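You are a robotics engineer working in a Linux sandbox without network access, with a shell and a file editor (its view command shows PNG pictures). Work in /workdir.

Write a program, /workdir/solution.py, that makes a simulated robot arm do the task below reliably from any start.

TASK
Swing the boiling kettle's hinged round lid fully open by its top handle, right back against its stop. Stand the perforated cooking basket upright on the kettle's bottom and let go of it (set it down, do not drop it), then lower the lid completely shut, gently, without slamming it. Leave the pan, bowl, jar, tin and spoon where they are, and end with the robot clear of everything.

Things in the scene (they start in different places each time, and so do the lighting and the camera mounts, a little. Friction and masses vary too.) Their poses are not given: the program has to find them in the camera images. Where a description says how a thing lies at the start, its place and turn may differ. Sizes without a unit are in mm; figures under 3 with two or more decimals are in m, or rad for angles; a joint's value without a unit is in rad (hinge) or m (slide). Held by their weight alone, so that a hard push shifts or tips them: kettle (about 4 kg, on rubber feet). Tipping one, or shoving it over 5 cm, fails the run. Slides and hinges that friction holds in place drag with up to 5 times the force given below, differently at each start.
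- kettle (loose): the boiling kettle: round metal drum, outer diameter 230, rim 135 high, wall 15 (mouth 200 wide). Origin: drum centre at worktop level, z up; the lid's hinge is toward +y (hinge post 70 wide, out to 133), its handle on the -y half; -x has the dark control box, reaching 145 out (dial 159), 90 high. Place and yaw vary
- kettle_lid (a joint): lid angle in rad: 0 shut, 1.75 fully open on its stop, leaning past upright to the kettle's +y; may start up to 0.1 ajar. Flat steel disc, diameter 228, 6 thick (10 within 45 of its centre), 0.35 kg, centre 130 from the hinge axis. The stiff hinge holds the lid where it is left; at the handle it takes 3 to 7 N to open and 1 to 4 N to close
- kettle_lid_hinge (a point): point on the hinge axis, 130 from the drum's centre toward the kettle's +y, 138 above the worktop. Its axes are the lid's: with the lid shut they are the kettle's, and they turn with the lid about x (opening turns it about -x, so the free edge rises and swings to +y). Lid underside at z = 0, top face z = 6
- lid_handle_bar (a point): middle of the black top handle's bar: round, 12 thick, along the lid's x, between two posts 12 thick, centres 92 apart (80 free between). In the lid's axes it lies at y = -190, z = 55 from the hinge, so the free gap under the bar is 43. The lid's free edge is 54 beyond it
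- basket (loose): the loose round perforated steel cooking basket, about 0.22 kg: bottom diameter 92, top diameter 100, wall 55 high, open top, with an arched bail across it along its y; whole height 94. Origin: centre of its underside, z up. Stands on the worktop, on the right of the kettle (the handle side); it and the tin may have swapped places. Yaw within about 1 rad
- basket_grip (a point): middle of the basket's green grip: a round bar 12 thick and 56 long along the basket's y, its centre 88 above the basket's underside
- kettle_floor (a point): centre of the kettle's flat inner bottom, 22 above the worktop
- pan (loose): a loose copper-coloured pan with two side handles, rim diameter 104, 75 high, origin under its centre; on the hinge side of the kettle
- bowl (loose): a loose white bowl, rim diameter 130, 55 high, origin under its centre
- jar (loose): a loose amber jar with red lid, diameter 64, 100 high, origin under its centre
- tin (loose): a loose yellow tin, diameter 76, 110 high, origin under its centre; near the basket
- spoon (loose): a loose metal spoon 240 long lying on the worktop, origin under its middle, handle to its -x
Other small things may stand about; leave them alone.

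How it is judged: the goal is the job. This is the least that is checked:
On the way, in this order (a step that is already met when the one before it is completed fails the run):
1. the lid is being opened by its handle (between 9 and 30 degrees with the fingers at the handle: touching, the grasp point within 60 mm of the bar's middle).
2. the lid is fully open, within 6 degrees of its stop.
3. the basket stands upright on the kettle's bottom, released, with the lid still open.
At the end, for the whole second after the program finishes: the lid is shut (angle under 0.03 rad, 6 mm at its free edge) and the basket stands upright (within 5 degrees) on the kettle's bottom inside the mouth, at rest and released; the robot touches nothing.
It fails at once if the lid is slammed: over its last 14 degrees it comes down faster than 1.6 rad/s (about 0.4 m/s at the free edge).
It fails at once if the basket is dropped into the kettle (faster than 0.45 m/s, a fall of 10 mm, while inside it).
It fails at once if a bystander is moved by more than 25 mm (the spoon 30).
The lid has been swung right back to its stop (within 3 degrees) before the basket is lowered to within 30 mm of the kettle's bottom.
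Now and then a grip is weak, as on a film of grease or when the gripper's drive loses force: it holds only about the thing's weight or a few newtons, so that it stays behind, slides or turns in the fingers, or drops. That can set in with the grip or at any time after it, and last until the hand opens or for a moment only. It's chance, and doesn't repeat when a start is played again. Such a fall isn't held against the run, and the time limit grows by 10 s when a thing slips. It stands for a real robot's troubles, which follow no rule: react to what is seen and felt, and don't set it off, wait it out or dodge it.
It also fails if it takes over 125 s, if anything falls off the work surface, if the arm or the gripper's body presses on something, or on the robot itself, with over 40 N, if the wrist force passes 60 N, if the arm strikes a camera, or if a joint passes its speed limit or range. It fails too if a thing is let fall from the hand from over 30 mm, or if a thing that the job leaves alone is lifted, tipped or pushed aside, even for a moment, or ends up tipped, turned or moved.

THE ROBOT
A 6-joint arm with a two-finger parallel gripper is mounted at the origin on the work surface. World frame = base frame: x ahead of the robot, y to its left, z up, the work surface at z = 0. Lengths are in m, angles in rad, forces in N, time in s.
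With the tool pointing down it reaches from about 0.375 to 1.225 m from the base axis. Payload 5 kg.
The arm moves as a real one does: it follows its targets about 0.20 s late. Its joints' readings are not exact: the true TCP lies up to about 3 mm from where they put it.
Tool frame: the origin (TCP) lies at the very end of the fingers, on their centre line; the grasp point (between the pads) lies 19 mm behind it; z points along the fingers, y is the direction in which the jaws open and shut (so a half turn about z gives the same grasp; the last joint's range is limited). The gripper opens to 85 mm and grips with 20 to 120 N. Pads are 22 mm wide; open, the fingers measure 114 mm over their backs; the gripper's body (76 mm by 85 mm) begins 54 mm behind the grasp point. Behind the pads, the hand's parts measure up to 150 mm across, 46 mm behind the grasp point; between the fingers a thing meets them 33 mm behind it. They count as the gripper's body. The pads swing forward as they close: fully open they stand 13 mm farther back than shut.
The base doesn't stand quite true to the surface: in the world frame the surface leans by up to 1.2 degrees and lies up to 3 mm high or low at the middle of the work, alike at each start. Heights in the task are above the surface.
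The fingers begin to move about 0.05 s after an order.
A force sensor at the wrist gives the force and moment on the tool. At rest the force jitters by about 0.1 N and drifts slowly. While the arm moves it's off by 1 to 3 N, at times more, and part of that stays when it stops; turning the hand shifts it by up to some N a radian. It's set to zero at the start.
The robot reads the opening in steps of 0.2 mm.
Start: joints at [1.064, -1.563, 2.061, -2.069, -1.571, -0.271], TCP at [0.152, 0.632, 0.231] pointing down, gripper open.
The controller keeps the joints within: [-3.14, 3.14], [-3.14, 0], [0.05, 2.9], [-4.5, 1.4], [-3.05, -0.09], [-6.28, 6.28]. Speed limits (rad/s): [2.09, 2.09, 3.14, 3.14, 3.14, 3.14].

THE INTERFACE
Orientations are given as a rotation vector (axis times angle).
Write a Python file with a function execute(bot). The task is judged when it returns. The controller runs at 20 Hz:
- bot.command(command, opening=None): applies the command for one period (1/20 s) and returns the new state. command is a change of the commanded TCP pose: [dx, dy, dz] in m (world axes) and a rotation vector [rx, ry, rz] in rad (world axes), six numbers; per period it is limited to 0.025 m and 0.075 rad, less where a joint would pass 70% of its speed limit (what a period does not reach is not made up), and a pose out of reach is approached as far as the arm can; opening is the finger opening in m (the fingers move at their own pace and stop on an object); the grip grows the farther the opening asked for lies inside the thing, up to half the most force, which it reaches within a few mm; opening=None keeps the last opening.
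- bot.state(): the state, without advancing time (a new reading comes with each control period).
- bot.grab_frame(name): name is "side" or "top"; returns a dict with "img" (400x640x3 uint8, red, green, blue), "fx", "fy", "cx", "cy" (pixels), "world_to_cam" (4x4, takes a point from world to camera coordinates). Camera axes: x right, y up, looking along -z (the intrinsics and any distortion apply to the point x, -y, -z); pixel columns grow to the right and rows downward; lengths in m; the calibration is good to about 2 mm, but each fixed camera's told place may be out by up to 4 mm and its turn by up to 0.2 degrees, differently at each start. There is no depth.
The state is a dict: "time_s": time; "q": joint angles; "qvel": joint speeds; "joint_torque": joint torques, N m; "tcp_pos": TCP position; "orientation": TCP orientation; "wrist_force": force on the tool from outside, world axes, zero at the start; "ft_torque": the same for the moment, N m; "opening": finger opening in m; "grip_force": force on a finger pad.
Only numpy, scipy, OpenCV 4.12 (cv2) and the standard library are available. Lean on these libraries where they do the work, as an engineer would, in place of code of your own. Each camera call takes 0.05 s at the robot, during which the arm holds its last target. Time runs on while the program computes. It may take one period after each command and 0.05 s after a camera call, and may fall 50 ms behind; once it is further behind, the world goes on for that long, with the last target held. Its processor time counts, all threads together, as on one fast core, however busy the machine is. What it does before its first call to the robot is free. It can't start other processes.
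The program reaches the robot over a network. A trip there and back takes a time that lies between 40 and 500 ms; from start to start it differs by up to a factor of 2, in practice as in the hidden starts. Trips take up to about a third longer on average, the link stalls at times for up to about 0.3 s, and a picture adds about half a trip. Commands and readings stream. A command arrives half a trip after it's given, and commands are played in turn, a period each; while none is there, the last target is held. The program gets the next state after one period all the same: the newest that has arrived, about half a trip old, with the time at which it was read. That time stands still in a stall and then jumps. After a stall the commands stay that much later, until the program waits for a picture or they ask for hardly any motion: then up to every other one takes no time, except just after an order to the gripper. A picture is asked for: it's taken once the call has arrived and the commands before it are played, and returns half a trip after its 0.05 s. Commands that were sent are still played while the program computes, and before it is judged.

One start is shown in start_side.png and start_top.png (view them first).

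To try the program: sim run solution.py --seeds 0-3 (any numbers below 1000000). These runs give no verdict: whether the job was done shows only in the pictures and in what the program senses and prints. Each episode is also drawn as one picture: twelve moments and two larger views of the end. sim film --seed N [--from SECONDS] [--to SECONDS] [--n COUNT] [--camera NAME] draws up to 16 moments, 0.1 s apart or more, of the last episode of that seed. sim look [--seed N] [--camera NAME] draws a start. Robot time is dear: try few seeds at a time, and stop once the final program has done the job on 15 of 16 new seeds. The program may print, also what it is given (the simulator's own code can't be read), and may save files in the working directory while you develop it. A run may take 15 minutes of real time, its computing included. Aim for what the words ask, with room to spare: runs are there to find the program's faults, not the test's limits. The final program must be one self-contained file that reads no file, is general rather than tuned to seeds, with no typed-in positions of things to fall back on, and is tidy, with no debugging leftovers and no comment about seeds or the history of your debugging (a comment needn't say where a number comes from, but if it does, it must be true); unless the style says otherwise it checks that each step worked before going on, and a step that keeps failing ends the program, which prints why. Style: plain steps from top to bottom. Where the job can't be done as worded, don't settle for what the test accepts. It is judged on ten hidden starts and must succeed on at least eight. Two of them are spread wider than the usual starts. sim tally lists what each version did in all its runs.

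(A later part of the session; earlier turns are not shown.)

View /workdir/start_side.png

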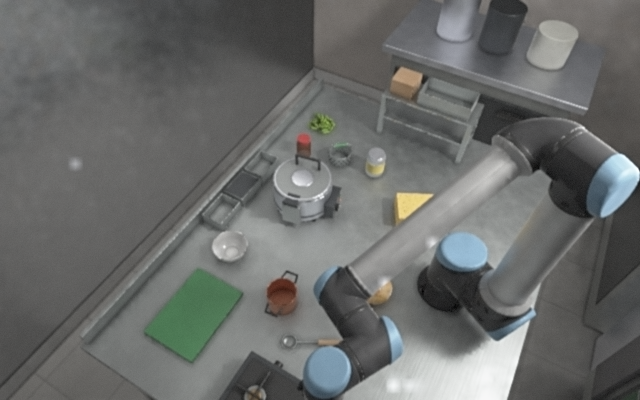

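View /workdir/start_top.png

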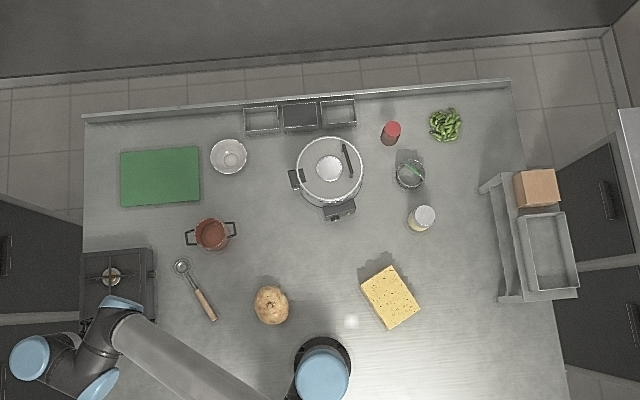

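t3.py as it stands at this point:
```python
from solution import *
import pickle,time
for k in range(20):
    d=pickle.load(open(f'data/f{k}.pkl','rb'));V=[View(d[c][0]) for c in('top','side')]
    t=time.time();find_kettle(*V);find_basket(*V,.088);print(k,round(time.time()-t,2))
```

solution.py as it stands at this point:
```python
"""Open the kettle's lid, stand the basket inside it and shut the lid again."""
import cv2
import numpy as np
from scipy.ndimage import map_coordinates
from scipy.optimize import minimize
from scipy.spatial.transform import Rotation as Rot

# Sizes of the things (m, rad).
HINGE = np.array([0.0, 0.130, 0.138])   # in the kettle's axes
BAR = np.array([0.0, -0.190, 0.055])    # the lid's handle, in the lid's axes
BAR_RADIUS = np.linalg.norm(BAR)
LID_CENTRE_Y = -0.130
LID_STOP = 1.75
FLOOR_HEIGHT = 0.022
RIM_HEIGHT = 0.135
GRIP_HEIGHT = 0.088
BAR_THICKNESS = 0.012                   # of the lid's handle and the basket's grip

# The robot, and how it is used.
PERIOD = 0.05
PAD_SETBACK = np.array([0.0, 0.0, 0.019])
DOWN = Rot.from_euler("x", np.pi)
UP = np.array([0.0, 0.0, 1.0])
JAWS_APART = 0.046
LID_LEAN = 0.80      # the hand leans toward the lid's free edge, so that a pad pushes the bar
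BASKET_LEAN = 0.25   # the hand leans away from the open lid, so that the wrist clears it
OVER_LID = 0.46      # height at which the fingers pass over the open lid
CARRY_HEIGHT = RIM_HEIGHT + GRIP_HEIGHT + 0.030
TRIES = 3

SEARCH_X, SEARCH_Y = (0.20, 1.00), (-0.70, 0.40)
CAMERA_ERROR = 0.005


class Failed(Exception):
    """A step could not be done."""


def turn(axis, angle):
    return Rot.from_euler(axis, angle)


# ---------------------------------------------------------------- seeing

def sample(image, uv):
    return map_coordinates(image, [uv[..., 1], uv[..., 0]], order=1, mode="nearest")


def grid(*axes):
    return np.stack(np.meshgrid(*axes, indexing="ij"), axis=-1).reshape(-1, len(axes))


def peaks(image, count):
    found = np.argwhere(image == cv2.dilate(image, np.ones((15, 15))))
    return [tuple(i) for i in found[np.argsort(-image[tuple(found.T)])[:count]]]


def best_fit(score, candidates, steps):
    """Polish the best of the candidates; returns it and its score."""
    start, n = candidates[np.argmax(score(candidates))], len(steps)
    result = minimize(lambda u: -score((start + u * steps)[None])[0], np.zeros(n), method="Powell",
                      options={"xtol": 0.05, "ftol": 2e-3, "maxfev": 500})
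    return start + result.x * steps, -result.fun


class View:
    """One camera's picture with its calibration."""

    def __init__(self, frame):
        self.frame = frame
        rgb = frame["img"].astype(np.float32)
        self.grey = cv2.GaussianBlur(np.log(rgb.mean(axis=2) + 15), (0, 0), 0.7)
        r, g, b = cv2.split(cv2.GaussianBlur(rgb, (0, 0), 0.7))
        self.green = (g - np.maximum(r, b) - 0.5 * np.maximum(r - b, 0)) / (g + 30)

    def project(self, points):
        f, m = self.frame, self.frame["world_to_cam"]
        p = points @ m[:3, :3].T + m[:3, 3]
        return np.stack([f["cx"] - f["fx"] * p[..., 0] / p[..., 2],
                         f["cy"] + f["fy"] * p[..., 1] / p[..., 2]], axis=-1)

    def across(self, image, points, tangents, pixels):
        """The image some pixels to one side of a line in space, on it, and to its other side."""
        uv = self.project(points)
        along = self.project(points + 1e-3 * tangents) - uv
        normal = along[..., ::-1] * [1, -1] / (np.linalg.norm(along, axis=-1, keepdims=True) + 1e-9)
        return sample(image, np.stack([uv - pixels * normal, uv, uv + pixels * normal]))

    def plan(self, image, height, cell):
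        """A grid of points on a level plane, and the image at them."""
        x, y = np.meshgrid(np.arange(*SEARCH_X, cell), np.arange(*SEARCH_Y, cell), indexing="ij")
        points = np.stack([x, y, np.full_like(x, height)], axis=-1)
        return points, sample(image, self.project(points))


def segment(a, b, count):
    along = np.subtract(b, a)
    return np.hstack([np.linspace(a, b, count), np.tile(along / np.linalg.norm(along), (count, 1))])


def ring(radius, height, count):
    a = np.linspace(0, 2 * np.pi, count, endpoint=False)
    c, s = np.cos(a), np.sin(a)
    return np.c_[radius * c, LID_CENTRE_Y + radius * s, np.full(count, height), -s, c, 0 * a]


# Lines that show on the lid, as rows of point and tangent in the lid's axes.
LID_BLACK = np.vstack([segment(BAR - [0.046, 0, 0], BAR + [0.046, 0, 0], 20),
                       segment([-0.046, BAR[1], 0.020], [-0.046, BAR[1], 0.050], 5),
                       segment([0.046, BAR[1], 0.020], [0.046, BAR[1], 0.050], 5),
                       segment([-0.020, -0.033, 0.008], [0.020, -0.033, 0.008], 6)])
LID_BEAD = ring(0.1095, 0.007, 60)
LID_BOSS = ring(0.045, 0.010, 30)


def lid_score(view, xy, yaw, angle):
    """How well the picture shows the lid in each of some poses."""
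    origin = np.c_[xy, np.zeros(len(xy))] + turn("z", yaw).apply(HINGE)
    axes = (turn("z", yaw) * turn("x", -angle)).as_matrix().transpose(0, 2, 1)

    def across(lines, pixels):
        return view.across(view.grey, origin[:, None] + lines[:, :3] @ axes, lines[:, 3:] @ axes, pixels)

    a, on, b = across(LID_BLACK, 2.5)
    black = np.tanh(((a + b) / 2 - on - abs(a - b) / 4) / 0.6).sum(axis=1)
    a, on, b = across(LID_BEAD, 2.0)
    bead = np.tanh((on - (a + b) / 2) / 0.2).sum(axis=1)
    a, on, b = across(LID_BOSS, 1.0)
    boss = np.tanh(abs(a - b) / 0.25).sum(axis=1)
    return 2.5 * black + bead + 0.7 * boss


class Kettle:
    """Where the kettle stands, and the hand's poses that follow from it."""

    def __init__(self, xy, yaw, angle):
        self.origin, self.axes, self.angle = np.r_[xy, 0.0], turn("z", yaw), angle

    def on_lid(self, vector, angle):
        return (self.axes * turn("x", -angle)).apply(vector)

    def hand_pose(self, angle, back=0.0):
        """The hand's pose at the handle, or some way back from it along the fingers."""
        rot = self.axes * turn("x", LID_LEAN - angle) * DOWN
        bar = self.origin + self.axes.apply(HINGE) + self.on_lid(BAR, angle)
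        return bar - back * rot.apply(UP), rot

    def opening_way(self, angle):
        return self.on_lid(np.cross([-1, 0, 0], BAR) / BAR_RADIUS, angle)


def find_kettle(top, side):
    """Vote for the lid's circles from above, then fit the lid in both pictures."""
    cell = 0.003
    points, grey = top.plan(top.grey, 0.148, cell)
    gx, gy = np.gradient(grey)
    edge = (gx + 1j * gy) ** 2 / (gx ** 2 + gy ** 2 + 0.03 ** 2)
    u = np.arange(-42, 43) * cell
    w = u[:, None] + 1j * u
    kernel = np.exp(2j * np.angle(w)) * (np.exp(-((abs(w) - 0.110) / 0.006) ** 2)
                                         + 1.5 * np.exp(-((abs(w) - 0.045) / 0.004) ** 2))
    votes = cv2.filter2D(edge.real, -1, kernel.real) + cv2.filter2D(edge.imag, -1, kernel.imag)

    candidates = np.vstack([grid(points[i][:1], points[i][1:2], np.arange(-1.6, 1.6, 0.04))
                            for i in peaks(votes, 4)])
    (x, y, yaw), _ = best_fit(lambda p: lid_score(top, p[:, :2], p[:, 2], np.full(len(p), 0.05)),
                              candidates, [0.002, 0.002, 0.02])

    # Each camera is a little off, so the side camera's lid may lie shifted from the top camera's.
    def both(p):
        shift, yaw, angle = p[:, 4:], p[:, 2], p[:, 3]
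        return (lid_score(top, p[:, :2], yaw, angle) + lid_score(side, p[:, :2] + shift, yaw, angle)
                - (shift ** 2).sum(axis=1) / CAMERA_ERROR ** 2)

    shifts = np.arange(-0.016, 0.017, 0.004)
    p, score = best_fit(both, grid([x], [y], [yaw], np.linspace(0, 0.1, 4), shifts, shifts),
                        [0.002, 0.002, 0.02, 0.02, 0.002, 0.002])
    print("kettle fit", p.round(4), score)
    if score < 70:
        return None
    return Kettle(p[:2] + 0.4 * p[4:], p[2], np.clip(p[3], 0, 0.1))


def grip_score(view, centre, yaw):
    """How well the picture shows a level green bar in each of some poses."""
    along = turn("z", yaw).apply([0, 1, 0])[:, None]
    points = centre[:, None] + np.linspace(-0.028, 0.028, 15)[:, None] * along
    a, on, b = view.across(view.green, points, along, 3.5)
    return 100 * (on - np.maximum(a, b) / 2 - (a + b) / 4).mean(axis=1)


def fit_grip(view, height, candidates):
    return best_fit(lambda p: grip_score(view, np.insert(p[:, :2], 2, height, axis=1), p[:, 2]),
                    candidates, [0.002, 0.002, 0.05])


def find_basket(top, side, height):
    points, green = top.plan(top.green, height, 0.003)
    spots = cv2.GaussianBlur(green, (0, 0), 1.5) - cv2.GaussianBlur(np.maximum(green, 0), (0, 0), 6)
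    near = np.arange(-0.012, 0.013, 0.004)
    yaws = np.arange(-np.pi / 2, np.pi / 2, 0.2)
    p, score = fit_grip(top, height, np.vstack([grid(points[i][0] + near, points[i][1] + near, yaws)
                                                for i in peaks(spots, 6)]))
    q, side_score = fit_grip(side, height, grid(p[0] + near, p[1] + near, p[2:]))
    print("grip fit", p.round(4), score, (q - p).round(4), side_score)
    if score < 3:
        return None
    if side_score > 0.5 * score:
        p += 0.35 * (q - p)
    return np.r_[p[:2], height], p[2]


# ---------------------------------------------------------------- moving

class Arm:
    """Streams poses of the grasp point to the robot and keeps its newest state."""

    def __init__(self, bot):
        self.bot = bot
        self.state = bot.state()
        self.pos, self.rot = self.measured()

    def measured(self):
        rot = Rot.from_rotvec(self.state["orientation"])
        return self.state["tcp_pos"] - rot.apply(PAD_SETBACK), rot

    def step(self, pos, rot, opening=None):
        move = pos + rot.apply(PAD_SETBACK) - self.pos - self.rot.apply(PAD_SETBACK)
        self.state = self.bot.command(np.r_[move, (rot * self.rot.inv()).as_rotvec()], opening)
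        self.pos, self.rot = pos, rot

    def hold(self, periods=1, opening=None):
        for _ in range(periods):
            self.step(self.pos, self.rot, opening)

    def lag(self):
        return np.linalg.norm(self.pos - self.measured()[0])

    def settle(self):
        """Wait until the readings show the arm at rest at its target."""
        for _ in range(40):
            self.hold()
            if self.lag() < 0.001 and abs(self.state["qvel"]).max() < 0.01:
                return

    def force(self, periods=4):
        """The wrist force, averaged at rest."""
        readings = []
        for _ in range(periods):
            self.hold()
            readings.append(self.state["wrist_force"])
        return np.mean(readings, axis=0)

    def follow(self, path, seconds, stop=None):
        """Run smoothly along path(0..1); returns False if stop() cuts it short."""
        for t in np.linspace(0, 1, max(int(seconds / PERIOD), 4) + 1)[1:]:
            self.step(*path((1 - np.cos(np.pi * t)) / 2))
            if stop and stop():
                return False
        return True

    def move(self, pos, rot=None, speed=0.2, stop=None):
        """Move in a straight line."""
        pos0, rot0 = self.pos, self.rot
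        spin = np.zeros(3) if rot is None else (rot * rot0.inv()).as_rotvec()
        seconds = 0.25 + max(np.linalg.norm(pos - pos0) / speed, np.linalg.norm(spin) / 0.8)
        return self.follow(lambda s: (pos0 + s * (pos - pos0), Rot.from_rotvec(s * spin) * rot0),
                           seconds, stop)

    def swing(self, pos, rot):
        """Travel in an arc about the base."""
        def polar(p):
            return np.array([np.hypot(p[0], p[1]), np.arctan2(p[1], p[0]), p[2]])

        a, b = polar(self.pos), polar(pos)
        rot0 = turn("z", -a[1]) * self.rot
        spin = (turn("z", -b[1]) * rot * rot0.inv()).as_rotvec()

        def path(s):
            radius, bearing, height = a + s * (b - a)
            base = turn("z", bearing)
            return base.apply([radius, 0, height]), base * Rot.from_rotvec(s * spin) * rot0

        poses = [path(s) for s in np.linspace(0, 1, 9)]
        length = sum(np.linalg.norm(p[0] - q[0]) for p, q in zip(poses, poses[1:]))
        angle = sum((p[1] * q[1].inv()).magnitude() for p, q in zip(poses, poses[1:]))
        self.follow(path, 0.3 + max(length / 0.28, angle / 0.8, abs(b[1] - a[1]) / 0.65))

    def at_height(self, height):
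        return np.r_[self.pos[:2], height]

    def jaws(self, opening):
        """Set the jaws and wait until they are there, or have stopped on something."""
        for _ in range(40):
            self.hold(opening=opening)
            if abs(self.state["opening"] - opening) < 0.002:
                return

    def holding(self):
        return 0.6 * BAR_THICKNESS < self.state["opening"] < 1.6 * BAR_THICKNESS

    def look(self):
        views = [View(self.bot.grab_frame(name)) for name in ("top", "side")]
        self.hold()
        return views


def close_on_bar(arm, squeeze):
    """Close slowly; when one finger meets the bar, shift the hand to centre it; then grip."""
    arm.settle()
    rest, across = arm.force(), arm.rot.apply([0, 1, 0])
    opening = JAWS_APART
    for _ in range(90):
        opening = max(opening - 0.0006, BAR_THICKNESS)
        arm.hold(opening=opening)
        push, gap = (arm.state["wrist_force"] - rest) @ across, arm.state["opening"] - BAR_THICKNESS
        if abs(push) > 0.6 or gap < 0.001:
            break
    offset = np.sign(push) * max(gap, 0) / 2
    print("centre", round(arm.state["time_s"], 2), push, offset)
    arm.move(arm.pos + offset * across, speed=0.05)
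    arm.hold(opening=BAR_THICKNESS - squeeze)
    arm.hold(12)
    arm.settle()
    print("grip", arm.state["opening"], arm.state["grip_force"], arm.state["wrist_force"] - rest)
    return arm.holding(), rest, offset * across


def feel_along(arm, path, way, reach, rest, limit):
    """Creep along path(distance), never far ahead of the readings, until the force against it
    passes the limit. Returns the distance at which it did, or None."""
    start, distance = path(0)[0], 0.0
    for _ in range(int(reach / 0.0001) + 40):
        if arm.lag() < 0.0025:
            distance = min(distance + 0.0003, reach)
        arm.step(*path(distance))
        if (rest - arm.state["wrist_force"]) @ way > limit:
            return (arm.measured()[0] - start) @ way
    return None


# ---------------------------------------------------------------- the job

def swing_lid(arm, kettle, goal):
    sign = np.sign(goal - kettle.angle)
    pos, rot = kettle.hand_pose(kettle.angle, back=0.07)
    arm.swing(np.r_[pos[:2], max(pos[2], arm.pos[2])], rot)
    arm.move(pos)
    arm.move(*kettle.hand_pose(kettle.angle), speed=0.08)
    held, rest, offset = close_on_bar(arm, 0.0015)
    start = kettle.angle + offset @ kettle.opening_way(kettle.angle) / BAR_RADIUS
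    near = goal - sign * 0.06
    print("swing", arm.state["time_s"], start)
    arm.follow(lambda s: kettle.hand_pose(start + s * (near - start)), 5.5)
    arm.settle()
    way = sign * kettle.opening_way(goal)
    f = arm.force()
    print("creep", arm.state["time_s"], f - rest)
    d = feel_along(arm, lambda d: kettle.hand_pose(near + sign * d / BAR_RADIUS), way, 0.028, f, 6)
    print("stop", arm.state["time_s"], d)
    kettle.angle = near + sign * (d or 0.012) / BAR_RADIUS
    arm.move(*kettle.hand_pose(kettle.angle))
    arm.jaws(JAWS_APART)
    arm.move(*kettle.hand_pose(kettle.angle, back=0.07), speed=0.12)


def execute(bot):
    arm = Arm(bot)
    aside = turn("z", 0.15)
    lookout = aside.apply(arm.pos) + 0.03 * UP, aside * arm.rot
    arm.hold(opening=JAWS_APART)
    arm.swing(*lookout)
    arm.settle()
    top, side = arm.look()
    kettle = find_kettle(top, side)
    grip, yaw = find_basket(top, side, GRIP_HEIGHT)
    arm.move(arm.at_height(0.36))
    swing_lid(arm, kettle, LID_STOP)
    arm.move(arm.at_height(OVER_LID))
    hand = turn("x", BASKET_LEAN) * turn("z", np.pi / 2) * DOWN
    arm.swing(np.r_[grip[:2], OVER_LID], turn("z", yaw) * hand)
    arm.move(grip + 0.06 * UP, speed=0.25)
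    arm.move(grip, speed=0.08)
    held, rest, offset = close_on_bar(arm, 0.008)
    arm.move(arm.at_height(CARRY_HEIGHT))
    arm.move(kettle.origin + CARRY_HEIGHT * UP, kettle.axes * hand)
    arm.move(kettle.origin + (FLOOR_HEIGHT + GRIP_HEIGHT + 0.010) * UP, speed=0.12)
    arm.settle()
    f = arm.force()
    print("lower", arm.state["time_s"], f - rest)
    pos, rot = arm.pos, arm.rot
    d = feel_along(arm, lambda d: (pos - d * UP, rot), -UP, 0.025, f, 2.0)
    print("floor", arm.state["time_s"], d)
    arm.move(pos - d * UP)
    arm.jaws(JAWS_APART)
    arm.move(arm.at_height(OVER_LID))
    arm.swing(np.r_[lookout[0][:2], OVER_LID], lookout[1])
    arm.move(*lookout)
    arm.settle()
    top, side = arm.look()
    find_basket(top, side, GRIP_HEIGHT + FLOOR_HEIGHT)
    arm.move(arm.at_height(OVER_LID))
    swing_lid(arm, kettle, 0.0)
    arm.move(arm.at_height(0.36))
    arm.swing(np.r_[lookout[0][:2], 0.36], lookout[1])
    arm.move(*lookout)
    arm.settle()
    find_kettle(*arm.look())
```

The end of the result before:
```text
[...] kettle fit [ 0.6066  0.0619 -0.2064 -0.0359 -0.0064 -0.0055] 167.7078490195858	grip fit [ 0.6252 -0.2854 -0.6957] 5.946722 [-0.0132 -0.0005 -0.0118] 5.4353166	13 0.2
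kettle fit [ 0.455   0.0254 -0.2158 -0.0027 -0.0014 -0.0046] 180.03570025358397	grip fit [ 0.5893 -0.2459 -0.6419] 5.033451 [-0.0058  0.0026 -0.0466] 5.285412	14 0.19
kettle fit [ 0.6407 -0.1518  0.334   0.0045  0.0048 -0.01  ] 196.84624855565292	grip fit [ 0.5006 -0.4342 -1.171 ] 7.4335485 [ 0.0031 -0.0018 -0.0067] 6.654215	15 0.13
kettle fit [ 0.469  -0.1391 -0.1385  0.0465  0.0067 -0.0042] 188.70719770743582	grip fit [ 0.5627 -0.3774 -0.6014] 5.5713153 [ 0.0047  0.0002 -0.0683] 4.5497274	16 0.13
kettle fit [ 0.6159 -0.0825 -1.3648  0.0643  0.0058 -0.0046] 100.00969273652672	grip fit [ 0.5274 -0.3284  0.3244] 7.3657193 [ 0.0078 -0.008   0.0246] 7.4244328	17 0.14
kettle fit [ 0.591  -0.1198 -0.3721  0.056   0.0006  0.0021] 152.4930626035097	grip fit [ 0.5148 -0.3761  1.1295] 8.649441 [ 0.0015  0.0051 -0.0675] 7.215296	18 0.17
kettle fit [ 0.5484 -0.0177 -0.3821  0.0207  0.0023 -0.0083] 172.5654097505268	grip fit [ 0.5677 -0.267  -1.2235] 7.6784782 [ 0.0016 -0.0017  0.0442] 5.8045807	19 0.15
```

```bash
cd /workdir; python3 - <<'E'
s=open('solution.py').read()
s=s.replace('''    candidates = np.vstack([grid(points[i][:1], points[i][1:2], np.arange(-1.6, 1.6, 0.04))
                            for i in peaks(votes, 4)])''','''    near = np.arange(-0.008, 0.009, 0.004)
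    candidates = np.vstack([grid(points[i][0] + near, points[i][1] + near, np.arange(-1.6, 1.6, 0.05))
                            for i in peaks(votes, 3)])''')
open('solution.py','w').write(s)
E
python3 t3.py | paste - - - | cut -c1-85,165-; cat solution.py wrap.txt > dbg.py; sim run dbg.py --seeds 0-1
```

```text
kettle fit [ 0.5853  0.0575  0.4148 -0.0129  0.0026 -0.0125] 153.28174520033303	grip 3
kettle fit [ 0.5369 -0.0707 -0.4203  0.0464 -0.0082 -0.001 ] 177.13885605478274	grip 27
kettle fit [ 0.5205  0.0081 -0.3533  0.0114  0.0043 -0.0014] 175.1869170577921	grip f6
kettle fit [ 0.4433 -0.0159  0.0806 -0.0278  0.003  -0.0077] 169.83695675682293	grip 29
kettle fit [ 0.5852 -0.0451 -0.1878 -0.0431  0.0023 -0.0028] 162.474567414379	grip fi
kettle fit [ 0.6403 -0.0072 -0.3811  0.0349  0.0028  0.0045] 149.01267227709235	grip 
kettle fit [ 0.5108  0.007  -0.1038  0.0711  0.0039 -0.0036] 155.35090315003194	grip 5
kettle fit [ 0.5088  0.0513 -0.248  -0.0227  0.0055 -0.0024] 181.71790522359234	grip 
kettle fit [ 0.6455  0.0195  0.2618  0.047  -0.0014 -0.0086] 179.87315838113977	grip 24
kettle fit [ 0.6375 -0.1766  0.2576 -0.0177 -0.0043  0.0051] 148.32927264131524	grip 6
kettle fit [ 0.635  -0.0139 -0.2944  0.007  -0.0025  0.0047] 136.03990584545167	grip .27
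kettle fit [ 0.5013  0.027  -0.4049  0.0055  0.0095 -0.0031] 159.88182729647997	grip 
kettle fit [ 4.470e-01  3.310e-02 -2.753e-01  6.660e-02  4.200e-03 -3.000e-04] 178.38163] 4.6569014	12 0.22
kettle fit [ 0.6066  0.0619 -0.2064 -0.0359 -0.0064 -0.0055] 167.7078490195858	grip f3
kettle fit [ 0.455   0.0254 -0.2158 -0.0026 -0.0014 -0.0046] 180.02732401285527	grip 28
kettle fit [ 0.6412 -0.1515  0.3358  0.0047  0.0043 -0.0102] 197.07643825381112	grip .24
kettle fit [ 0.4691 -0.1389 -0.1389  0.0407  0.0067 -0.0048] 188.90305864865067	grip 0.27
kettle fit [ 0.6199 -0.0829 -0.1121 -0.0348  0.0081 -0.0126] 152.01261250484913	grip 0.26
kettle fit [ 0.588  -0.119  -0.3609  0.0573  0.0036  0.0012] 152.51648537869465	grip 25
kettle fit [ 0.5484 -0.0177 -0.3826  0.02    0.0024 -0.0084] 172.57656502034553	grip 0.25
seed 0: ran (86.08 s, 0.57 s of it while the program computed)
  peaks (forces smoothed over 0.04 s; joint_speed as a share of its limit): {'wrist_N': 56.46, 'joint_speed': 0.59}
  printed:
    kettle fit [ 0.5369 -0.0706 -0.4187  0.0466 -0.0083 -0.0009] 175.35095755823497
    grip fit [ 0.4538 -0.2633 -0.1738] 9.07783 [-0.0091 -0.0034  0.0156] 6.7764597
    centre 12.11 -2.7929419022440154 -0.006870000000000001
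    grip 0.01098 25.95471203327179 [-3.51591704 -9.04020911 -4.3584756 ]
    swing 13.15 0.07725236018164419
    creep 20.85 [ -4.78569917  -8.53656948 -10.85918548]
    stop 28.0583 0.025521599077058726
    centre 40.23 -0.14555965416215905 -0.0002999999999999999
    grip 0.01008 58.37059557437897 [ 0.56848679 -0.09905915  1.73404962]
    lower 45.875 [ 0.5605807  -0.22374577 -2.13949456]
    floor 48.2083 0.009082774596512161
    grip fit [ 0.5374 -0.0757 -0.4322] 8.021899 [-0.0072  0.0046 -0.0049] 7.3210588
    centre 65.74 0.6336531293456422 0.01254
    grip 0.01098 23.337895274162292 [-0.0217797   0.11069971  1.10225313]
    swing 66.9583 1.7630604825559455
    creep 73.2917 [-9.59376437  4.8602036   3.25316875]
    stop 75.3 0.007825334778732894
    kettle fit [ 0.5371 -0.0664 -0.4137 -0.044  -0.0071 -0.0026] 179.95291226702147
    log 0 t 84.3667
seed 1: ran (95.17 s, 0.58 s of it while the program computed)
  peaks (forces smoothed over 0.04 s; joint_speed as a share of its limit): {'wrist_N': 35.82, 'joint_speed': 0.56}
  printed:
    kettle fit [ 0.5848  0.0573  0.412  -0.0101  0.0032 -0.0121] 152.7066699766654
    grip fit [ 0.5826 -0.3666  0.4959] 7.8487883 [ 0.0003 -0.0081 -0.0343] 6.169685
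    centre 11.7 -2.9017814307585823 -0.005340000000000001
    grip 0.01098 25.702578127384186 [ 3.19662678 -6.74601295 -5.20670167]
    swing 12.7417 0.023832645376662465
    creep 20.4 [  2.75727009  -8.25863469 -10.49795636]
    stop 36.4417 None
    centre 48.04 1.3612565234404113 0.0012900000000000003
    grip 0.0099 58.459975719451904 [-0.59366842 -0.27335178  2.28594934]
    lower 54.55 [-0.14080296 -0.00745644 -1.52957419]
    floor 56.025 0.006066679593677904
    grip fit [0.5876 0.0537 0.3947] 7.355613 [ 0.0197 -0.0421  0.6164] 0.9343194
    centre 73.48 1.9107308424543201 0.0032700000000000003
    grip 0.01098 24.91350531578064 [-0.57984384  0.28750478  1.87975801]
    swing 74.4833 1.7360730686883152
    creep 82.1583 [-8.32700613 10.36163628 -3.68751248]
    stop 85.125 0.010950306425391073
    kettle fit [ 0.5827  0.0599  0.3969 -0.0552  0.004  -0.0127] 147.76220839083962
    log 1 t 93.4083
seed 0 drawn, picture: /workdir/pics/film_22_0.png
seed 1 drawn, picture: /workdir/pics/film_22_1.png
2 run
```

View /workdir/pics/film_22_0.png

```bash
cd /workdir; cat > lg.py <<'E'
import pickle,sys,numpy as np
from scipy.spatial.transform import Rotation as Rot
np.set_printoptions(precision=1,suppress=True,linewidth=200,floatmode='fixed')
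L,_=pickle.load(open(f'logs/l{sys.argv[1]}.pkl','rb'))
a,b,n=float(sys.argv[2]),float(sys.argv[3]),int(sys.argv[4])
c=L[0][2]['tcp_pos'].copy();op=None
for i,(u,o,s) in enumerate(L):
    c+=u[:3];op=o or op
    if a<=s['time_s']<=b and i%n==0:
        R=Rot.from_rotvec(s['orientation'])
        print(i,'%.2f'%s['time_s'],'p',s['tcp_pos']*1e3,'lag',R.inv().apply(c-s['tcp_pos'])*1e3,'Ftool',R.inv().apply(s['wrist_force']),'op %.1f %.1f g %.0f'%(op*1e3,s['opening']*1e3,s['grip_force']))
E
python3 lg.py 0 9 13.5 2; python3 lg.py 0 13.5 31 5; python3 lg.py 1 13 38 10
```

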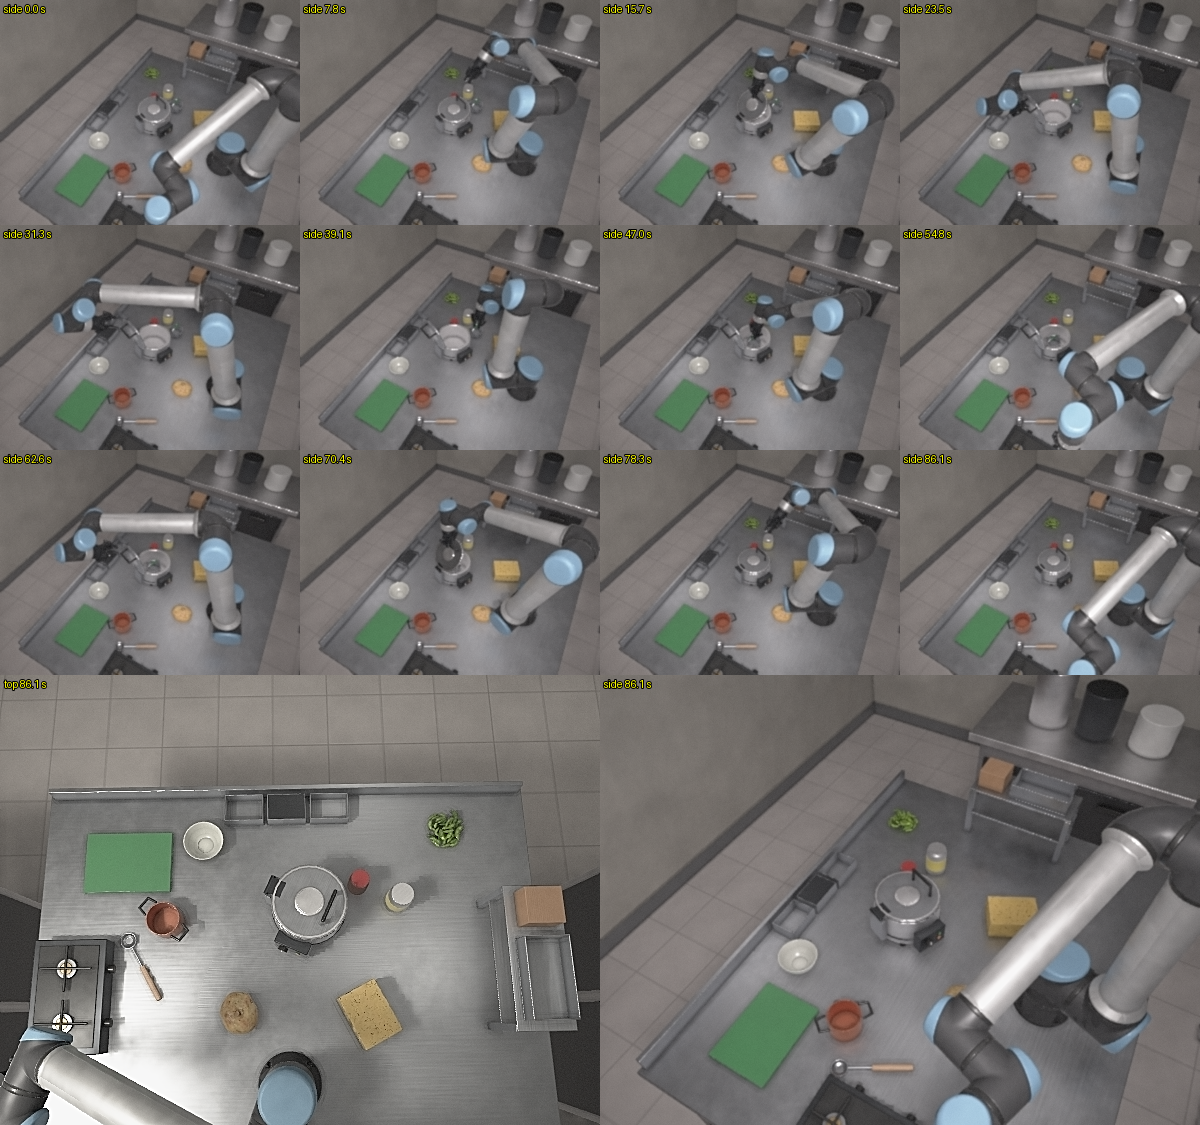

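```text
158 9.06 p [ 504.2 -137.6  218.3] lag [-0.2 -0.1 40.3] Ftool [ 3.3  2.2 -2.7] op 46.0 46.1 g 0
160 9.16 p [ 506.8 -131.6  211.4] lag [-0.1 -0.1 32.2] Ftool [ 4.0  1.5 -2.0] op 46.0 46.1 g 0
162 9.24 p [ 508.9 -126.8  205.7] lag [-0.1 -0.1 24.4] Ftool [ 3.7  1.9 -1.5] op 46.0 46.1 g 0
164 9.32 p [ 510.7 -122.7  201.0] lag [-0.1 -0.1 17.9] Ftool [ 3.9  2.0 -1.6] op 46.0 46.1 g 0
166 9.45 p [ 513.3 -116.8  194.1] lag [-0.0 -0.1  8.5] Ftool [ 3.7  1.4 -1.9] op 46.0 46.1 g 0
168 9.54 p [ 514.4 -114.0  190.9] lag [ 0.0 -0.0  4.2] Ftool [ 4.0  2.1 -1.1] op 46.0 46.1 g 0
170 9.64 p [ 515.1 -112.4  189.1] lag [ 0.1 -0.0  1.6] Ftool [ 4.3  1.8 -2.0] op 46.0 46.1 g 0
172 9.75 p [ 515.5 -111.7  188.3] lag [ 0.0 -0.0  0.5] Ftool [ 3.8  1.9 -2.1] op 46.0 46.1 g 0
174 9.85 p [ 515.6 -111.5  188.1] lag [ 0.0 -0.0  0.2] Ftool [ 3.8  1.7 -2.1] op 46.0 46.1 g 0
176 9.96 p [ 515.6 -111.4  188.0] lag [0.0 0.0 0.1] Ftool [ 3.8  1.8 -2.1] op 46.0 46.1 g 0
178 10.07 p [ 515.6 -111.4  187.9] lag [ 0.0 -0.0  0.0] Ftool [ 3.8  1.8 -2.2] op 46.0 46.1 g 0
180 10.13 p [ 515.6 -111.4  187.9] lag [0.0 0.0 0.0] Ftool [ 3.9  1.9 -2.1] op 44.8 46.1 g 0
182 10.25 p [ 515.6 -111.4  187.9] lag [0.0 0.0 0.0] Ftool [ 3.7  1.8 -2.2] op 43.6 46.1 g 0
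184 10.35 p [ 515.6 -111.4  187.9] lag [ 0.0  0.0 -0.0] Ftool [ 3.8  1.9 -2.1] op 42.4 46.1 g 0
186 10.46 p [ 515.6 -111.4  187.9] lag [ 0.0  0.0 -0.0] Ftool [ 3.8  1.8 -2.2] op 41.2 45.4 g 0
188 10.56 p [ 515.6 -111.4  187.9] lag [-0.0  0.0 -0.0] Ftool [ 3.7  1.8 -2.2] op 40.0 44.3 g 0
190 10.66 p [ 515.6 -111.4  187.9] lag [ 0.0  0.0 -0.0] Ftool [ 3.9  1.8 -2.1] op 38.8 43.0 g 0
192 10.75 p [ 515.6 -111.4  187.9] lag [-0.0  0.0 -0.0] Ftool [ 3.7  1.8 -2.1] op 37.6 41.8 g 0
194 10.84 p [ 515.6 -111.4  187.9] lag [ 0.0 -0.0 -0.0] Ftool [ 3.8  1.8 -2.1] op 36.4 40.7 g 0
196 10.96 p [ 515.6 -111.4  187.9] lag [ 0.0  0.0 -0.0] Ftool [ 3.8  1.8 -2.1] op 35.2 39.4 g 0
198 11.06 p [ 515.6 -111.4  187.9] lag [ 0.0  0.0 -0.0] Ftool [ 3.9  1.9 -2.2] op 34.0 38.3 g 0
200 11.15 p [ 515.6 -111.4  187.9] lag [ 0.0  0.0 -0.0] Ftool [ 3.8  1.9 -2.1] op 32.8 37.1 g 0
202 11.21 p [ 515.6 -111.4  187.9] lag [ 0.0  0.0 -0.0] Ftool [ 3.8  1.8 -2.1] op 31.6 36.5 g 0
204 11.28 p [ 515.6 -111.4  187.9] lag [ 0.0  0.0 -0.0] Ftool [ 3.8  1.9 -2.1] op 30.4 35.5 g 0
206 11.40 p [ 515.6 -111.4  187.9] lag [-0.0  0.0 -0.0] Ftool [ 3.8  1.8 -2.3] op 29.2 34.0 g 0
208 11.53 p [ 515.6 -111.4  187.9] lag [ 0.0 -0.0 -0.0] Ftool [ 3.7  1.8 -2.3] op 28.0 32.6 g 0
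210 11.64 p [ 515.6 -111.4  187.9] lag [ 0.0  0.0 -0.0] Ftool [ 3.7  1.8 -2.2] op 26.8 31.1 g 0
212 11.74 p [ 515.6 -111.4  187.9] lag [ 0.0  0.0 -0.0] Ftool [ 3.8  1.8 -2.1] op 25.6 30.1 g 0
214 11.84 p [ 515.6 -111.4  187.9] lag [ 0.0  0.0 -0.0] Ftool [ 3.8  1.8 -2.2] op 24.4 28.8 g 0
216 11.97 p [ 515.6 -111.4  187.9] lag [ 0.0  0.0 -0.0] Ftool [ 3.7  1.8 -2.1] op 23.2 27.4 g 0
218 12.06 p [ 515.6 -111.4  187.9] lag [ 0.0  0.0 -0.0] Ftool [ 3.8  1.7 -2.1] op 22.0 26.3 g 0
220 12.16 p [ 515.7 -111.4  188.0] lag [-0.0 -0.2  0.0] Ftool [ 3.2 -1.4 -1.8] op 21.4 25.0 g 2
222 12.23 p [ 515.7 -111.3  188.0] lag [ 0.0 -2.5 -0.0] Ftool [ 3.7 -2.5 -0.5] op 21.4 24.1 g 2
224 12.36 p [ 515.7 -111.2  187.9] lag [ 0.1 -5.4 -0.1] Ftool [ 4.6 -3.1  2.0] op 21.4 22.7 g 2
226 12.46 p [ 515.7 -111.1  187.9] lag [ 0.1 -6.7 -0.2] Ftool [ 4.2 -3.1  1.8] op 21.4 21.4 g 2
228 12.56 p [ 515.7 -111.0  188.0] lag [ 0.1 -6.6 -0.2] Ftool [ 4.1 -1.7  0.6] op 10.5 21.4 g 2
230 12.62 p [ 515.8 -110.9  188.3] lag [ 0.1 -6.3 -0.1] Ftool [ 3.6  1.7 -2.1] op 10.5 21.4 g 0
232 12.76 p [ 516.5 -109.4  190.0] lag [ 0.0 -3.8 -0.0] Ftool [ 3.6  1.7 -2.1] op 10.5 21.4 g 0
234 12.86 p [ 517.1 -108.1  191.4] lag [-0.0 -1.8  0.0] Ftool [ 3.7  1.7 -1.8] op 10.5 17.8 g 0
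236 12.91 p [ 517.3 -107.7  191.8] lag [-0.0 -1.2  0.0] Ftool [ 3.4  8.5 -4.4] op 10.5 11.5 g 14
238 13.06 p [ 517.5 -107.4  192.3] lag [-0.0 -0.7  0.2] Ftool [ 3.5 12.3 -6.3] op 10.5 11.0 g 26
240 13.15 p [ 517.5 -107.3  192.4] lag [-0.0 -0.5  0.2] Ftool [ 4.2 11.9 -5.6] op 10.5 11.0 g 26
242 13.22 p [ 517.5 -107.3  192.5] lag [-0.1  1.4 -2.7] Ftool [ 4.0 12.0 -5.8] op 10.5 11.0 g 26
244 13.34 p [ 517.5 -107.3  192.5] lag [-0.1  0.8 -3.0] Ftool [ 3.9 12.1 -5.9] op 10.5 11.0 g 26
246 13.44 p [ 517.5 -107.3  192.5] lag [-0.1 -0.2 -3.6] Ftool [ 3.8 12.1 -5.9] op 10.5 11.0 g 26
250 13.65 p [ 516.6 -108.3  192.6] lag [ 0.4 -4.4 -4.4] Ftool [ 6.8  3.5 10.7] op 10.5 11.0 g 25
255 13.91 p [ 516.2 -108.6  194.3] lag [  0.7 -10.0  -6.5] Ftool [ 5.9  2.7 11.5] op 10.5 11.0 g 25
260 14.12 p [ 516.6 -107.6  197.6] lag [  0.6 -15.8  -9.3] Ftool [ 6.5  2.6 11.5] op 10.5 11.0 g 25
265 14.40 p [ 517.8 -105.2  205.0] lag [  0.5 -20.0 -11.1] Ftool [ 8.1  3.7 10.9] op 10.5 11.0 g 25
270 14.66 p [ 519.5 -101.5  214.4] lag [  0.4 -24.1 -12.8] Ftool [ 8.4  4.1 10.5] op 10.5 11.0 g 25
275 14.91 p [521.9 -96.4 225.5] lag [  0.4 -28.1 -14.4] Ftool [ 9.3  5.2 10.0] op 10.5 11.0 g 25
280 15.12 p [524.4 -90.8 235.8] lag [  0.3 -33.9 -16.5] Ftool [10.0  4.3  9.2] op 10.5 11.0 g 25
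285 15.41 p [529.0 -80.5 251.3] lag [  0.3 -34.1 -16.7] Ftool [10.7  5.2  8.0] op 10.5 11.0 g 25
290 15.66 p [534.0 -69.4 264.8] lag [  0.3 -36.1 -17.4] Ftool [11.6  5.3  9.5] op 10.5 11.0 g 25
295 15.91 p [539.8 -56.3 277.8] lag [  0.3 -37.4 -17.9] Ftool [10.5  4.2 10.3] op 10.5 11.0 g 25
300 16.16 p [546.4 -41.3 289.6] lag [  0.3 -37.8 -18.2] Ftool [ 9.7  4.5 10.5] op 10.5 11.0 g 25
305 16.39 p [553.0 -25.9 298.8] lag [  0.5 -38.7 -18.8] Ftool [ 8.3  3.9 13.3] op 10.5 11.0 g 25
310 16.60 p [559.4 -11.4 305.6] lag [  0.6 -40.7 -19.6] Ftool [ 7.8  1.9 15.6] op 10.5 11.0 g 25
315 16.87 p [567.2   6.6 311.7] lag [  0.8 -38.2 -19.1] Ftool [ 7.0  1.0 16.9] op 10.5 11.0 g 25
320 17.16 p [576.2  26.7 316.1] lag [  0.8 -32.5 -17.2] Ftool [ 3.3  0.9 14.9] op 10.5 11.0 g 25
325 17.36 p [582.1  40.2 317.4] lag [  0.9 -32.5 -17.1] Ftool [ 1.4  1.9 15.7] op 10.5 11.0 g 25
330 17.62 p [589.5  56.7 317.4] lag [  0.9 -27.0 -15.0] Ftool [ 1.1 -0.2 15.8] op 10.5 11.0 g 25
335 17.90 p [596.2  71.7 315.9] lag [  0.8 -20.9 -12.4] Ftool [ 1.7 -0.3 16.1] op 10.5 11.0 g 25
340 18.17 p [601.6  83.5 313.7] lag [  0.8 -15.6  -9.8] Ftool [ 1.9  0.2 16.5] op 10.5 11.0 g 25
345 18.38 p [605.0  91.1 311.7] lag [  0.7 -11.9  -8.0] Ftool [ 2.3  0.5 15.2] op 10.5 11.0 g 25
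350 18.62 p [608.0  97.8 309.6] lag [ 0.6 -6.4 -5.0] Ftool [ 1.9 -0.2 15.7] op 10.5 11.0 g 25
355 18.90 p [610.2 102.5 307.9] lag [ 0.6 -1.6 -2.3] Ftool [ 2.5 -0.1 16.1] op 10.5 11.0 g 25
360 19.15 p [611.0 104.3 307.3] lag [ 0.6  0.2 -1.2] Ftool [ 2.6  0.0 16.2] op 10.5 11.0 g 25
365 19.41 p [611.1 104.5 307.2] lag [ 0.6  0.4 -1.1] Ftool [ 2.8 -0.3 16.4] op 10.5 11.0 g 25
370 19.66 p [611.1 104.5 307.2] lag [ 0.6  0.4 -1.1] Ftool [ 2.8 -0.3 16.4] op 10.5 11.0 g 25
375 19.91 p [611.1 104.5 307.2] lag [ 0.6  0.4 -1.1] Ftool [ 2.8 -0.3 16.4] op 10.5 11.0 g 25
380 20.16 p [611.1 104.5 307.2] lag [ 0.6  0.4 -1.1] Ftool [ 2.9 -0.4 16.4] op 10.5 11.0 g 25
385 20.41 p [611.1 104.5 307.2] lag [ 0.6  0.4 -1.1] Ftool [ 2.7 -0.3 16.3] op 10.5 11.0 g 25
390 20.62 p [611.1 104.5 307.2] lag [ 0.6  0.4 -1.1] Ftool [ 2.8 -0.4 16.4] op 10.5 11.0 g 25
395 20.90 p [611.1 104.5 307.2] lag [ 0.6  0.2 -1.2] Ftool [ 2.9 -0.3 16.4] op 10.5 11.0 g 25
400 21.16 p [611.1 104.5 307.2] lag [ 0.6 -1.0 -1.9] Ftool [ 2.9 -0.3 16.5] op 10.5 11.0 g 25
405 21.40 p [611.3 104.9 307.0] lag [ 0.6 -1.1 -1.9] Ftool [ 2.5 -0.4 16.3] op 10.5 11.0 g 25
410 21.62 p [611.7 105.8 306.6] lag [ 0.6 -1.4 -2.1] Ftool [ 2.4 -0.4 16.1] op 10.5 11.0 g 25
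415 21.89 p [612.0 106.5 306.4] lag [ 0.6 -1.2 -2.0] Ftool [ 2.4 -0.3 16.6] op 10.5 11.0 g 25
420 22.15 p [612.4 107.4 306.0] lag [ 0.6 -1.2 -2.0] Ftool [ 2.0 -0.4 16.3] op 10.5 11.0 g 25
425 22.39 p [612.7 108.1 305.7] lag [ 0.6 -1.0 -1.9] Ftool [ 1.9 -0.4 16.1] op 10.5 11.0 g 25
430 22.64 p [612.9 108.6 305.5] lag [ 0.6 -1.2 -2.0] Ftool [ 1.8 -0.2 16.5] op 10.5 11.0 g 25
435 22.87 p [613.2 109.3 305.2] lag [ 0.6 -1.2 -2.0] Ftool [ 2.0 -0.5 16.0] op 10.5 11.0 g 25
440 23.15 p [613.6 110.3 304.8] lag [ 0.6 -1.1 -2.0] Ftool [ 1.7 -0.2 16.1] op 10.5 11.0 g 25
445 23.40 p [614.0 111.0 304.5] lag [ 0.5 -1.1 -1.9] Ftool [ 2.3  0.1 15.7] op 10.5 11.0 g 25
450 23.65 p [614.4 111.8 304.1] lag [ 0.5 -1.2 -1.9] Ftool [ 2.2  0.0 15.9] op 10.5 11.0 g 25
455 23.90 p [614.8 112.6 303.9] lag [ 0.5 -1.2 -1.8] Ftool [ 3.0  1.7 15.3] op 10.5 11.0 g 25
460 24.06 p [615.1 113.1 303.7] lag [ 0.4 -1.7 -2.0] Ftool [ 2.0  3.0 14.1] op 10.5 11.0 g 25
465 24.41 p [615.6 114.1 303.5] lag [ 0.3 -1.3 -1.5] Ftool [ 2.0  4.8 12.1] op 10.5 11.0 g 25
470 24.62 p [615.8 114.5 303.4] lag [ 0.3 -1.7 -1.6] Ftool [ 2.2  4.9 12.0] op 10.5 11.0 g 25
475 24.88 p [616.1 115.2 303.1] lag [ 0.3 -1.7 -1.6] Ftool [ 1.8  5.3 11.3] op 10.5 11.0 g 26
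480 25.14 p [616.6 116.1 302.7] lag [ 0.3 -1.7 -1.5] Ftool [ 1.9  6.0 10.6] op 10.5 11.0 g 26
485 25.40 p [617.0 117.0 302.3] lag [ 0.2 -1.8 -1.5] Ftool [1.7 6.5 9.4] op 10.5 11.0 g 26
490 25.63 p [617.4 117.8 302.0] lag [ 0.2 -2.0 -1.4] Ftool [1.9 7.5 8.4] op 10.5 11.0 g 26
495 25.78 p [617.7 118.3 301.8] lag [ 0.1 -1.9 -1.3] Ftool [1.9 7.9 7.8] op 10.5 11.0 g 26
500 26.16 p [618.3 119.5 301.4] lag [ 0.1 -1.6 -0.9] Ftool [2.3 9.2 6.8] op 10.5 11.0 g 26
505 26.38 p [618.6 119.9 301.2] lag [ 0.0 -2.1 -1.2] Ftool [2.5 9.8 6.1] op 10.5 11.0 g 26
510 26.62 p [618.8 120.5 301.0] lag [-0.0 -2.1 -1.1] Ftool [ 2.1 10.5  5.3] op 10.5 11.0 g 26
515 26.91 p [619.4 121.5 300.6] lag [-0.1 -2.0 -0.9] Ftool [ 2.5 11.4  3.8] op 10.5 11.0 g 26
520 27.12 p [619.7 122.1 300.4] lag [-0.1 -1.8 -0.6] Ftool [ 2.7 12.1  2.9] op 10.5 11.0 g 26
525 27.41 p [620.0 122.6 300.2] lag [-0.2 -2.2 -0.7] Ftool [ 2.8 12.7  2.4] op 10.5 11.0 g 26
530 27.64 p [620.3 123.2 299.9] lag [-0.2 -2.1 -0.6] Ftool [ 2.7 13.5  1.3] op 10.5 11.0 g 26
535 27.89 p [620.7 124.1 299.5] lag [-0.3 -2.2 -0.5] Ftool [ 2.9 14.4  0.2] op 10.5 11.0 g 26
540 28.16 p [621.1 124.8 299.3] lag [-0.3 -1.4  0.1] Ftool [ 2.8 15.1 -1.0] op 10.5 11.0 g 27
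545 28.41 p [621.5 125.6 298.9] lag [-0.4  0.6  1.4] Ftool [ 2.7 16.5 -2.4] op 46.0 11.0 g 27
550 28.42 p [621.5 125.6 298.9] lag [-0.4  0.6  1.4] Ftool [ 2.5 16.5 -2.6] op 46.0 11.0 g 27
555 28.91 p [620.7 124.2 299.2] lag [-0.1 -0.4  0.2] Ftool [3.6 7.1 7.4] op 46.0 16.9 g 3
560 29.16 p [620.5 124.3 298.7] lag [-0.0 -0.0 -0.0] Ftool [3.9 1.7 2.4] op 46.0 45.9 g 0
565 29.39 p [620.5 124.4 298.7] lag [  0.0  -0.0 -15.6] Ftool [3.7 1.6 2.6] op 46.0 46.1 g 0
570 29.62 p [620.5 124.4 298.7] lag [  0.0   0.0 -48.4] Ftool [3.6 1.6 2.6] op 46.0 46.1 g 0
575 29.90 p [623.5 131.0 303.1] lag [  0.0   0.0 -60.9] Ftool [4.1 0.6 3.2] op 46.0 46.1 g 0
580 30.15 p [633.1 152.2 317.5] lag [ -0.2  14.3 -43.0] Ftool [3.1 2.3 2.8] op 46.0 46.1 g 0
585 30.40 p [642.2 172.6 331.2] lag [ -0.1  58.3 -43.8] Ftool [4.1 1.4 2.0] op 46.0 46.1 g 0
590 30.62 p [644.4 178.0 340.2] lag [ -0.0  89.4 -56.0] Ftool [3.4 0.8 3.6] op 46.0 46.1 g 0
595 30.91 p [645.0 178.9 385.3] lag [  1.4  56.9 -30.9] Ftool [4.0 1.9 2.9] op 46.0 46.1 g 0
250 13.43 p [603.4  12.1 184.9] lag [ 0.3 -8.7 -6.2] Ftool [ 2.3  2.2 14.3] op 10.5 11.0 g 25
260 13.96 p [602.0  15.4 196.9] lag [  0.2 -17.4 -10.2] Ftool [ 3.0  2.0 13.1] op 10.5 11.0 g 25
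270 14.43 p [598.9  22.8 216.8] lag [  0.1 -26.8 -14.0] Ftool [ 4.0  3.7 10.5] op 10.5 11.0 g 25
280 14.92 p [592.7  37.5 243.8] lag [ -0.0 -33.5 -16.3] Ftool [4.6 4.3 7.9] op 10.5 11.0 g 25
290 15.40 p [582.8  60.1 271.5] lag [ -0.1 -38.3 -17.9] Ftool [4.5 4.7 5.6] op 10.5 11.0 g 25
300 15.95 p [567.6  94.9 298.0] lag [ -0.1 -34.6 -16.7] Ftool [3.9 4.2 5.5] op 10.5 11.0 g 25
310 16.42 p [552.7 128.6 312.1] lag [  0.1 -34.3 -16.9] Ftool [2.7 1.3 7.8] op 10.5 11.0 g 25
320 16.96 p [535.8 166.7 318.1] lag [  0.3 -25.6 -13.9] Ftool [2.0 0.9 8.1] op 10.5 11.0 g 25
330 17.44 p [523.0 195.1 316.0] lag [  0.6 -18.9 -11.2] Ftool [-0.3 -1.8 11.7] op 10.5 11.0 g 25
340 17.93 p [514.0 215.4 311.3] lag [  0.8 -10.2  -7.2] Ftool [-1.2 -3.6 13.8] op 10.5 11.0 g 25
350 18.46 p [509.0 226.8 307.4] lag [ 0.8 -0.6 -1.9] Ftool [-2.7 -3.7 14.1] op 10.5 11.0 g 25
360 18.95 p [508.4 228.3 306.9] lag [ 0.8  0.8 -1.0] Ftool [-2.3 -3.9 14.5] op 10.5 11.0 g 25
370 19.45 p [508.4 228.3 306.9] lag [ 0.8  0.8 -1.0] Ftool [-2.4 -3.7 14.5] op 10.5 11.0 g 25
380 19.93 p [508.4 228.3 306.9] lag [ 0.8  0.8 -1.0] Ftool [-2.4 -3.8 14.4] op 10.5 11.0 g 25
390 20.40 p [508.4 228.3 306.9] lag [ 0.8  0.8 -1.0] Ftool [-2.5 -3.8 14.5] op 10.5 11.0 g 25
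400 20.94 p [508.2 228.7 306.7] lag [ 0.8 -0.9 -2.0] Ftool [-2.5 -3.9 14.8] op 10.5 11.0 g 25
410 21.44 p [507.3 230.7 305.9] lag [ 0.8 -1.0 -2.1] Ftool [-2.9 -3.8 14.6] op 10.5 11.0 g 25
420 21.93 p [506.5 232.5 305.1] lag [ 0.8 -0.8 -2.0] Ftool [-3.2 -4.1 14.9] op 10.5 11.0 g 25
430 22.44 p [505.9 234.6 304.7] lag [ 0.5 -1.3 -1.7] Ftool [-3.4  0.7 10.4] op 10.5 11.0 g 25
440 22.94 p [505.1 236.6 304.0] lag [ 0.4 -1.6 -1.7] Ftool [-3.4  1.6  8.6] op 10.5 11.0 g 25
450 23.45 p [504.4 238.6 303.3] lag [ 0.3 -1.6 -1.5] Ftool [-3.9  2.7  6.8] op 10.5 11.0 g 26
460 23.93 p [503.7 240.5 302.6] lag [ 0.2 -1.8 -1.3] Ftool [-3.4  4.3  5.4] op 10.5 11.0 g 26
470 24.45 p [503.0 242.6 301.9] lag [-0.0 -1.9 -1.0] Ftool [-3.1  6.3  2.9] op 10.5 11.0 g 26
480 24.91 p [502.4 244.4 301.3] lag [-0.2 -2.2 -0.9] Ftool [-2.9  7.8  0.8] op 10.5 11.0 g 26
490 25.44 p [501.8 246.2 300.6] lag [-0.3 -2.2 -0.7] Ftool [-3.1  9.8 -1.9] op 10.5 11.0 g 26
500 25.95 p [501.2 247.9 300.0] lag [-0.5 -2.2 -0.4] Ftool [-2.7 11.4 -4.4] op 10.5 11.0 g 26
510 26.45 p [500.7 249.4 299.4] lag [-0.6 -2.1 -0.2] Ftool [-3.0 12.5 -5.7] op 10.5 11.0 g 27
520 26.95 p [500.4 250.3 299.0] lag [-0.7 -1.3  0.5] Ftool [-3.0 13.8 -7.3] op 10.5 11.0 g 27
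530 27.43 p [500.3 250.4 299.0] lag [-0.7 -1.2  0.5] Ftool [-3.0 13.7 -7.2] op 10.5 11.0 g 27
540 27.94 p [500.3 250.4 299.0] lag [-0.7 -1.2  0.5] Ftool [-2.9 13.7 -7.2] op 10.5 11.0 g 27
550 28.44 p [500.3 250.4 299.0] lag [-0.7 -1.2  0.5] Ftool [-2.9 13.8 -7.1] op 10.5 11.0 g 27
560 28.95 p [500.3 250.4 299.0] lag [-0.7 -1.2  0.5] Ftool [-3.0 13.7 -7.2] op 10.5 11.0 g 27
570 29.44 p [500.3 250.4 299.0] lag [-0.7 -1.2  0.5] Ftool [-3.0 13.7 -7.2] op 10.5 11.0 g 27
580 29.95 p [500.3 250.4 299.0] lag [-0.7 -1.2  0.5] Ftool [-2.9 13.7 -7.2] op 10.5 11.0 g 27
590 30.45 p [500.3 250.4 299.0] lag [-0.7 -1.2  0.5] Ftool [-3.0 13.7 -7.2] op 10.5 11.0 g 27
600 30.92 p [500.3 250.4 299.0] lag [-0.7 -1.2  0.5] Ftool [-3.0 13.8 -7.2] op 10.5 11.0 g 27
610 31.45 p [500.3 250.4 299.0] lag [-0.7 -1.2  0.5] Ftool [-3.1 13.8 -7.2] op 10.5 11.0 g 27
620 31.95 p [500.4 250.4 299.0] lag [-0.7 -1.2  0.5] Ftool [-3.0 13.8 -7.2] op 10.5 11.0 g 27
630 32.46 p [500.3 250.4 299.0] lag [-0.7 -1.2  0.5] Ftool [-3.1 13.7 -7.3] op 10.5 11.0 g 27
640 32.95 p [500.3 250.4 299.0] lag [-0.7 -1.2  0.5] Ftool [-3.1 13.8 -7.3] op 10.5 11.0 g 27
650 33.44 p [500.3 250.4 299.0] lag [-0.7 -1.2  0.5] Ftool [-3.0 13.7 -7.2] op 10.5 11.0 g 27
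660 33.93 p [500.3 250.4 299.0] lag [-0.7 -1.2  0.5] Ftool [-3.1 13.8 -7.2] op 10.5 11.0 g 27
670 34.46 p [500.4 250.4 299.0] lag [-0.7 -1.2  0.5] Ftool [-3.1 13.8 -7.2] op 10.5 11.0 g 27
680 34.95 p [500.3 250.4 299.0] lag [-0.7 -1.2  0.5] Ftool [-3.1 13.8 -7.1] op 10.5 11.0 g 27
690 35.46 p [500.3 250.4 299.0] lag [-0.7 -1.2  0.5] Ftool [-3.0 13.8 -7.2] op 10.5 11.0 g 27
700 35.95 p [500.3 250.4 299.0] lag [-0.7 -1.2  0.5] Ftool [-3.2 13.8 -7.2] op 10.5 11.0 g 27
710 36.44 p [500.3 250.4 299.0] lag [-0.7 -1.2  0.5] Ftool [-3.2 13.8 -7.3] op 10.5 11.0 g 27
720 36.94 p [501.6 246.7 300.3] lag [-0.4  8.0  5.8] Ftool [-2.5  9.0 -2.8] op 46.0 11.0 g 26
730 37.42 p [504.9 238.3 304.0] lag [ 0.0  0.1 -2.6] Ftool [-1.5 -0.7 -2.5] op 46.0 46.1 g 0
740 37.95 p [501.7 245.5 309.6] lag [  0.0   0.1 -50.0] Ftool [-2.4 -0.8 -2.3] op 46.0 46.1 g 0
```

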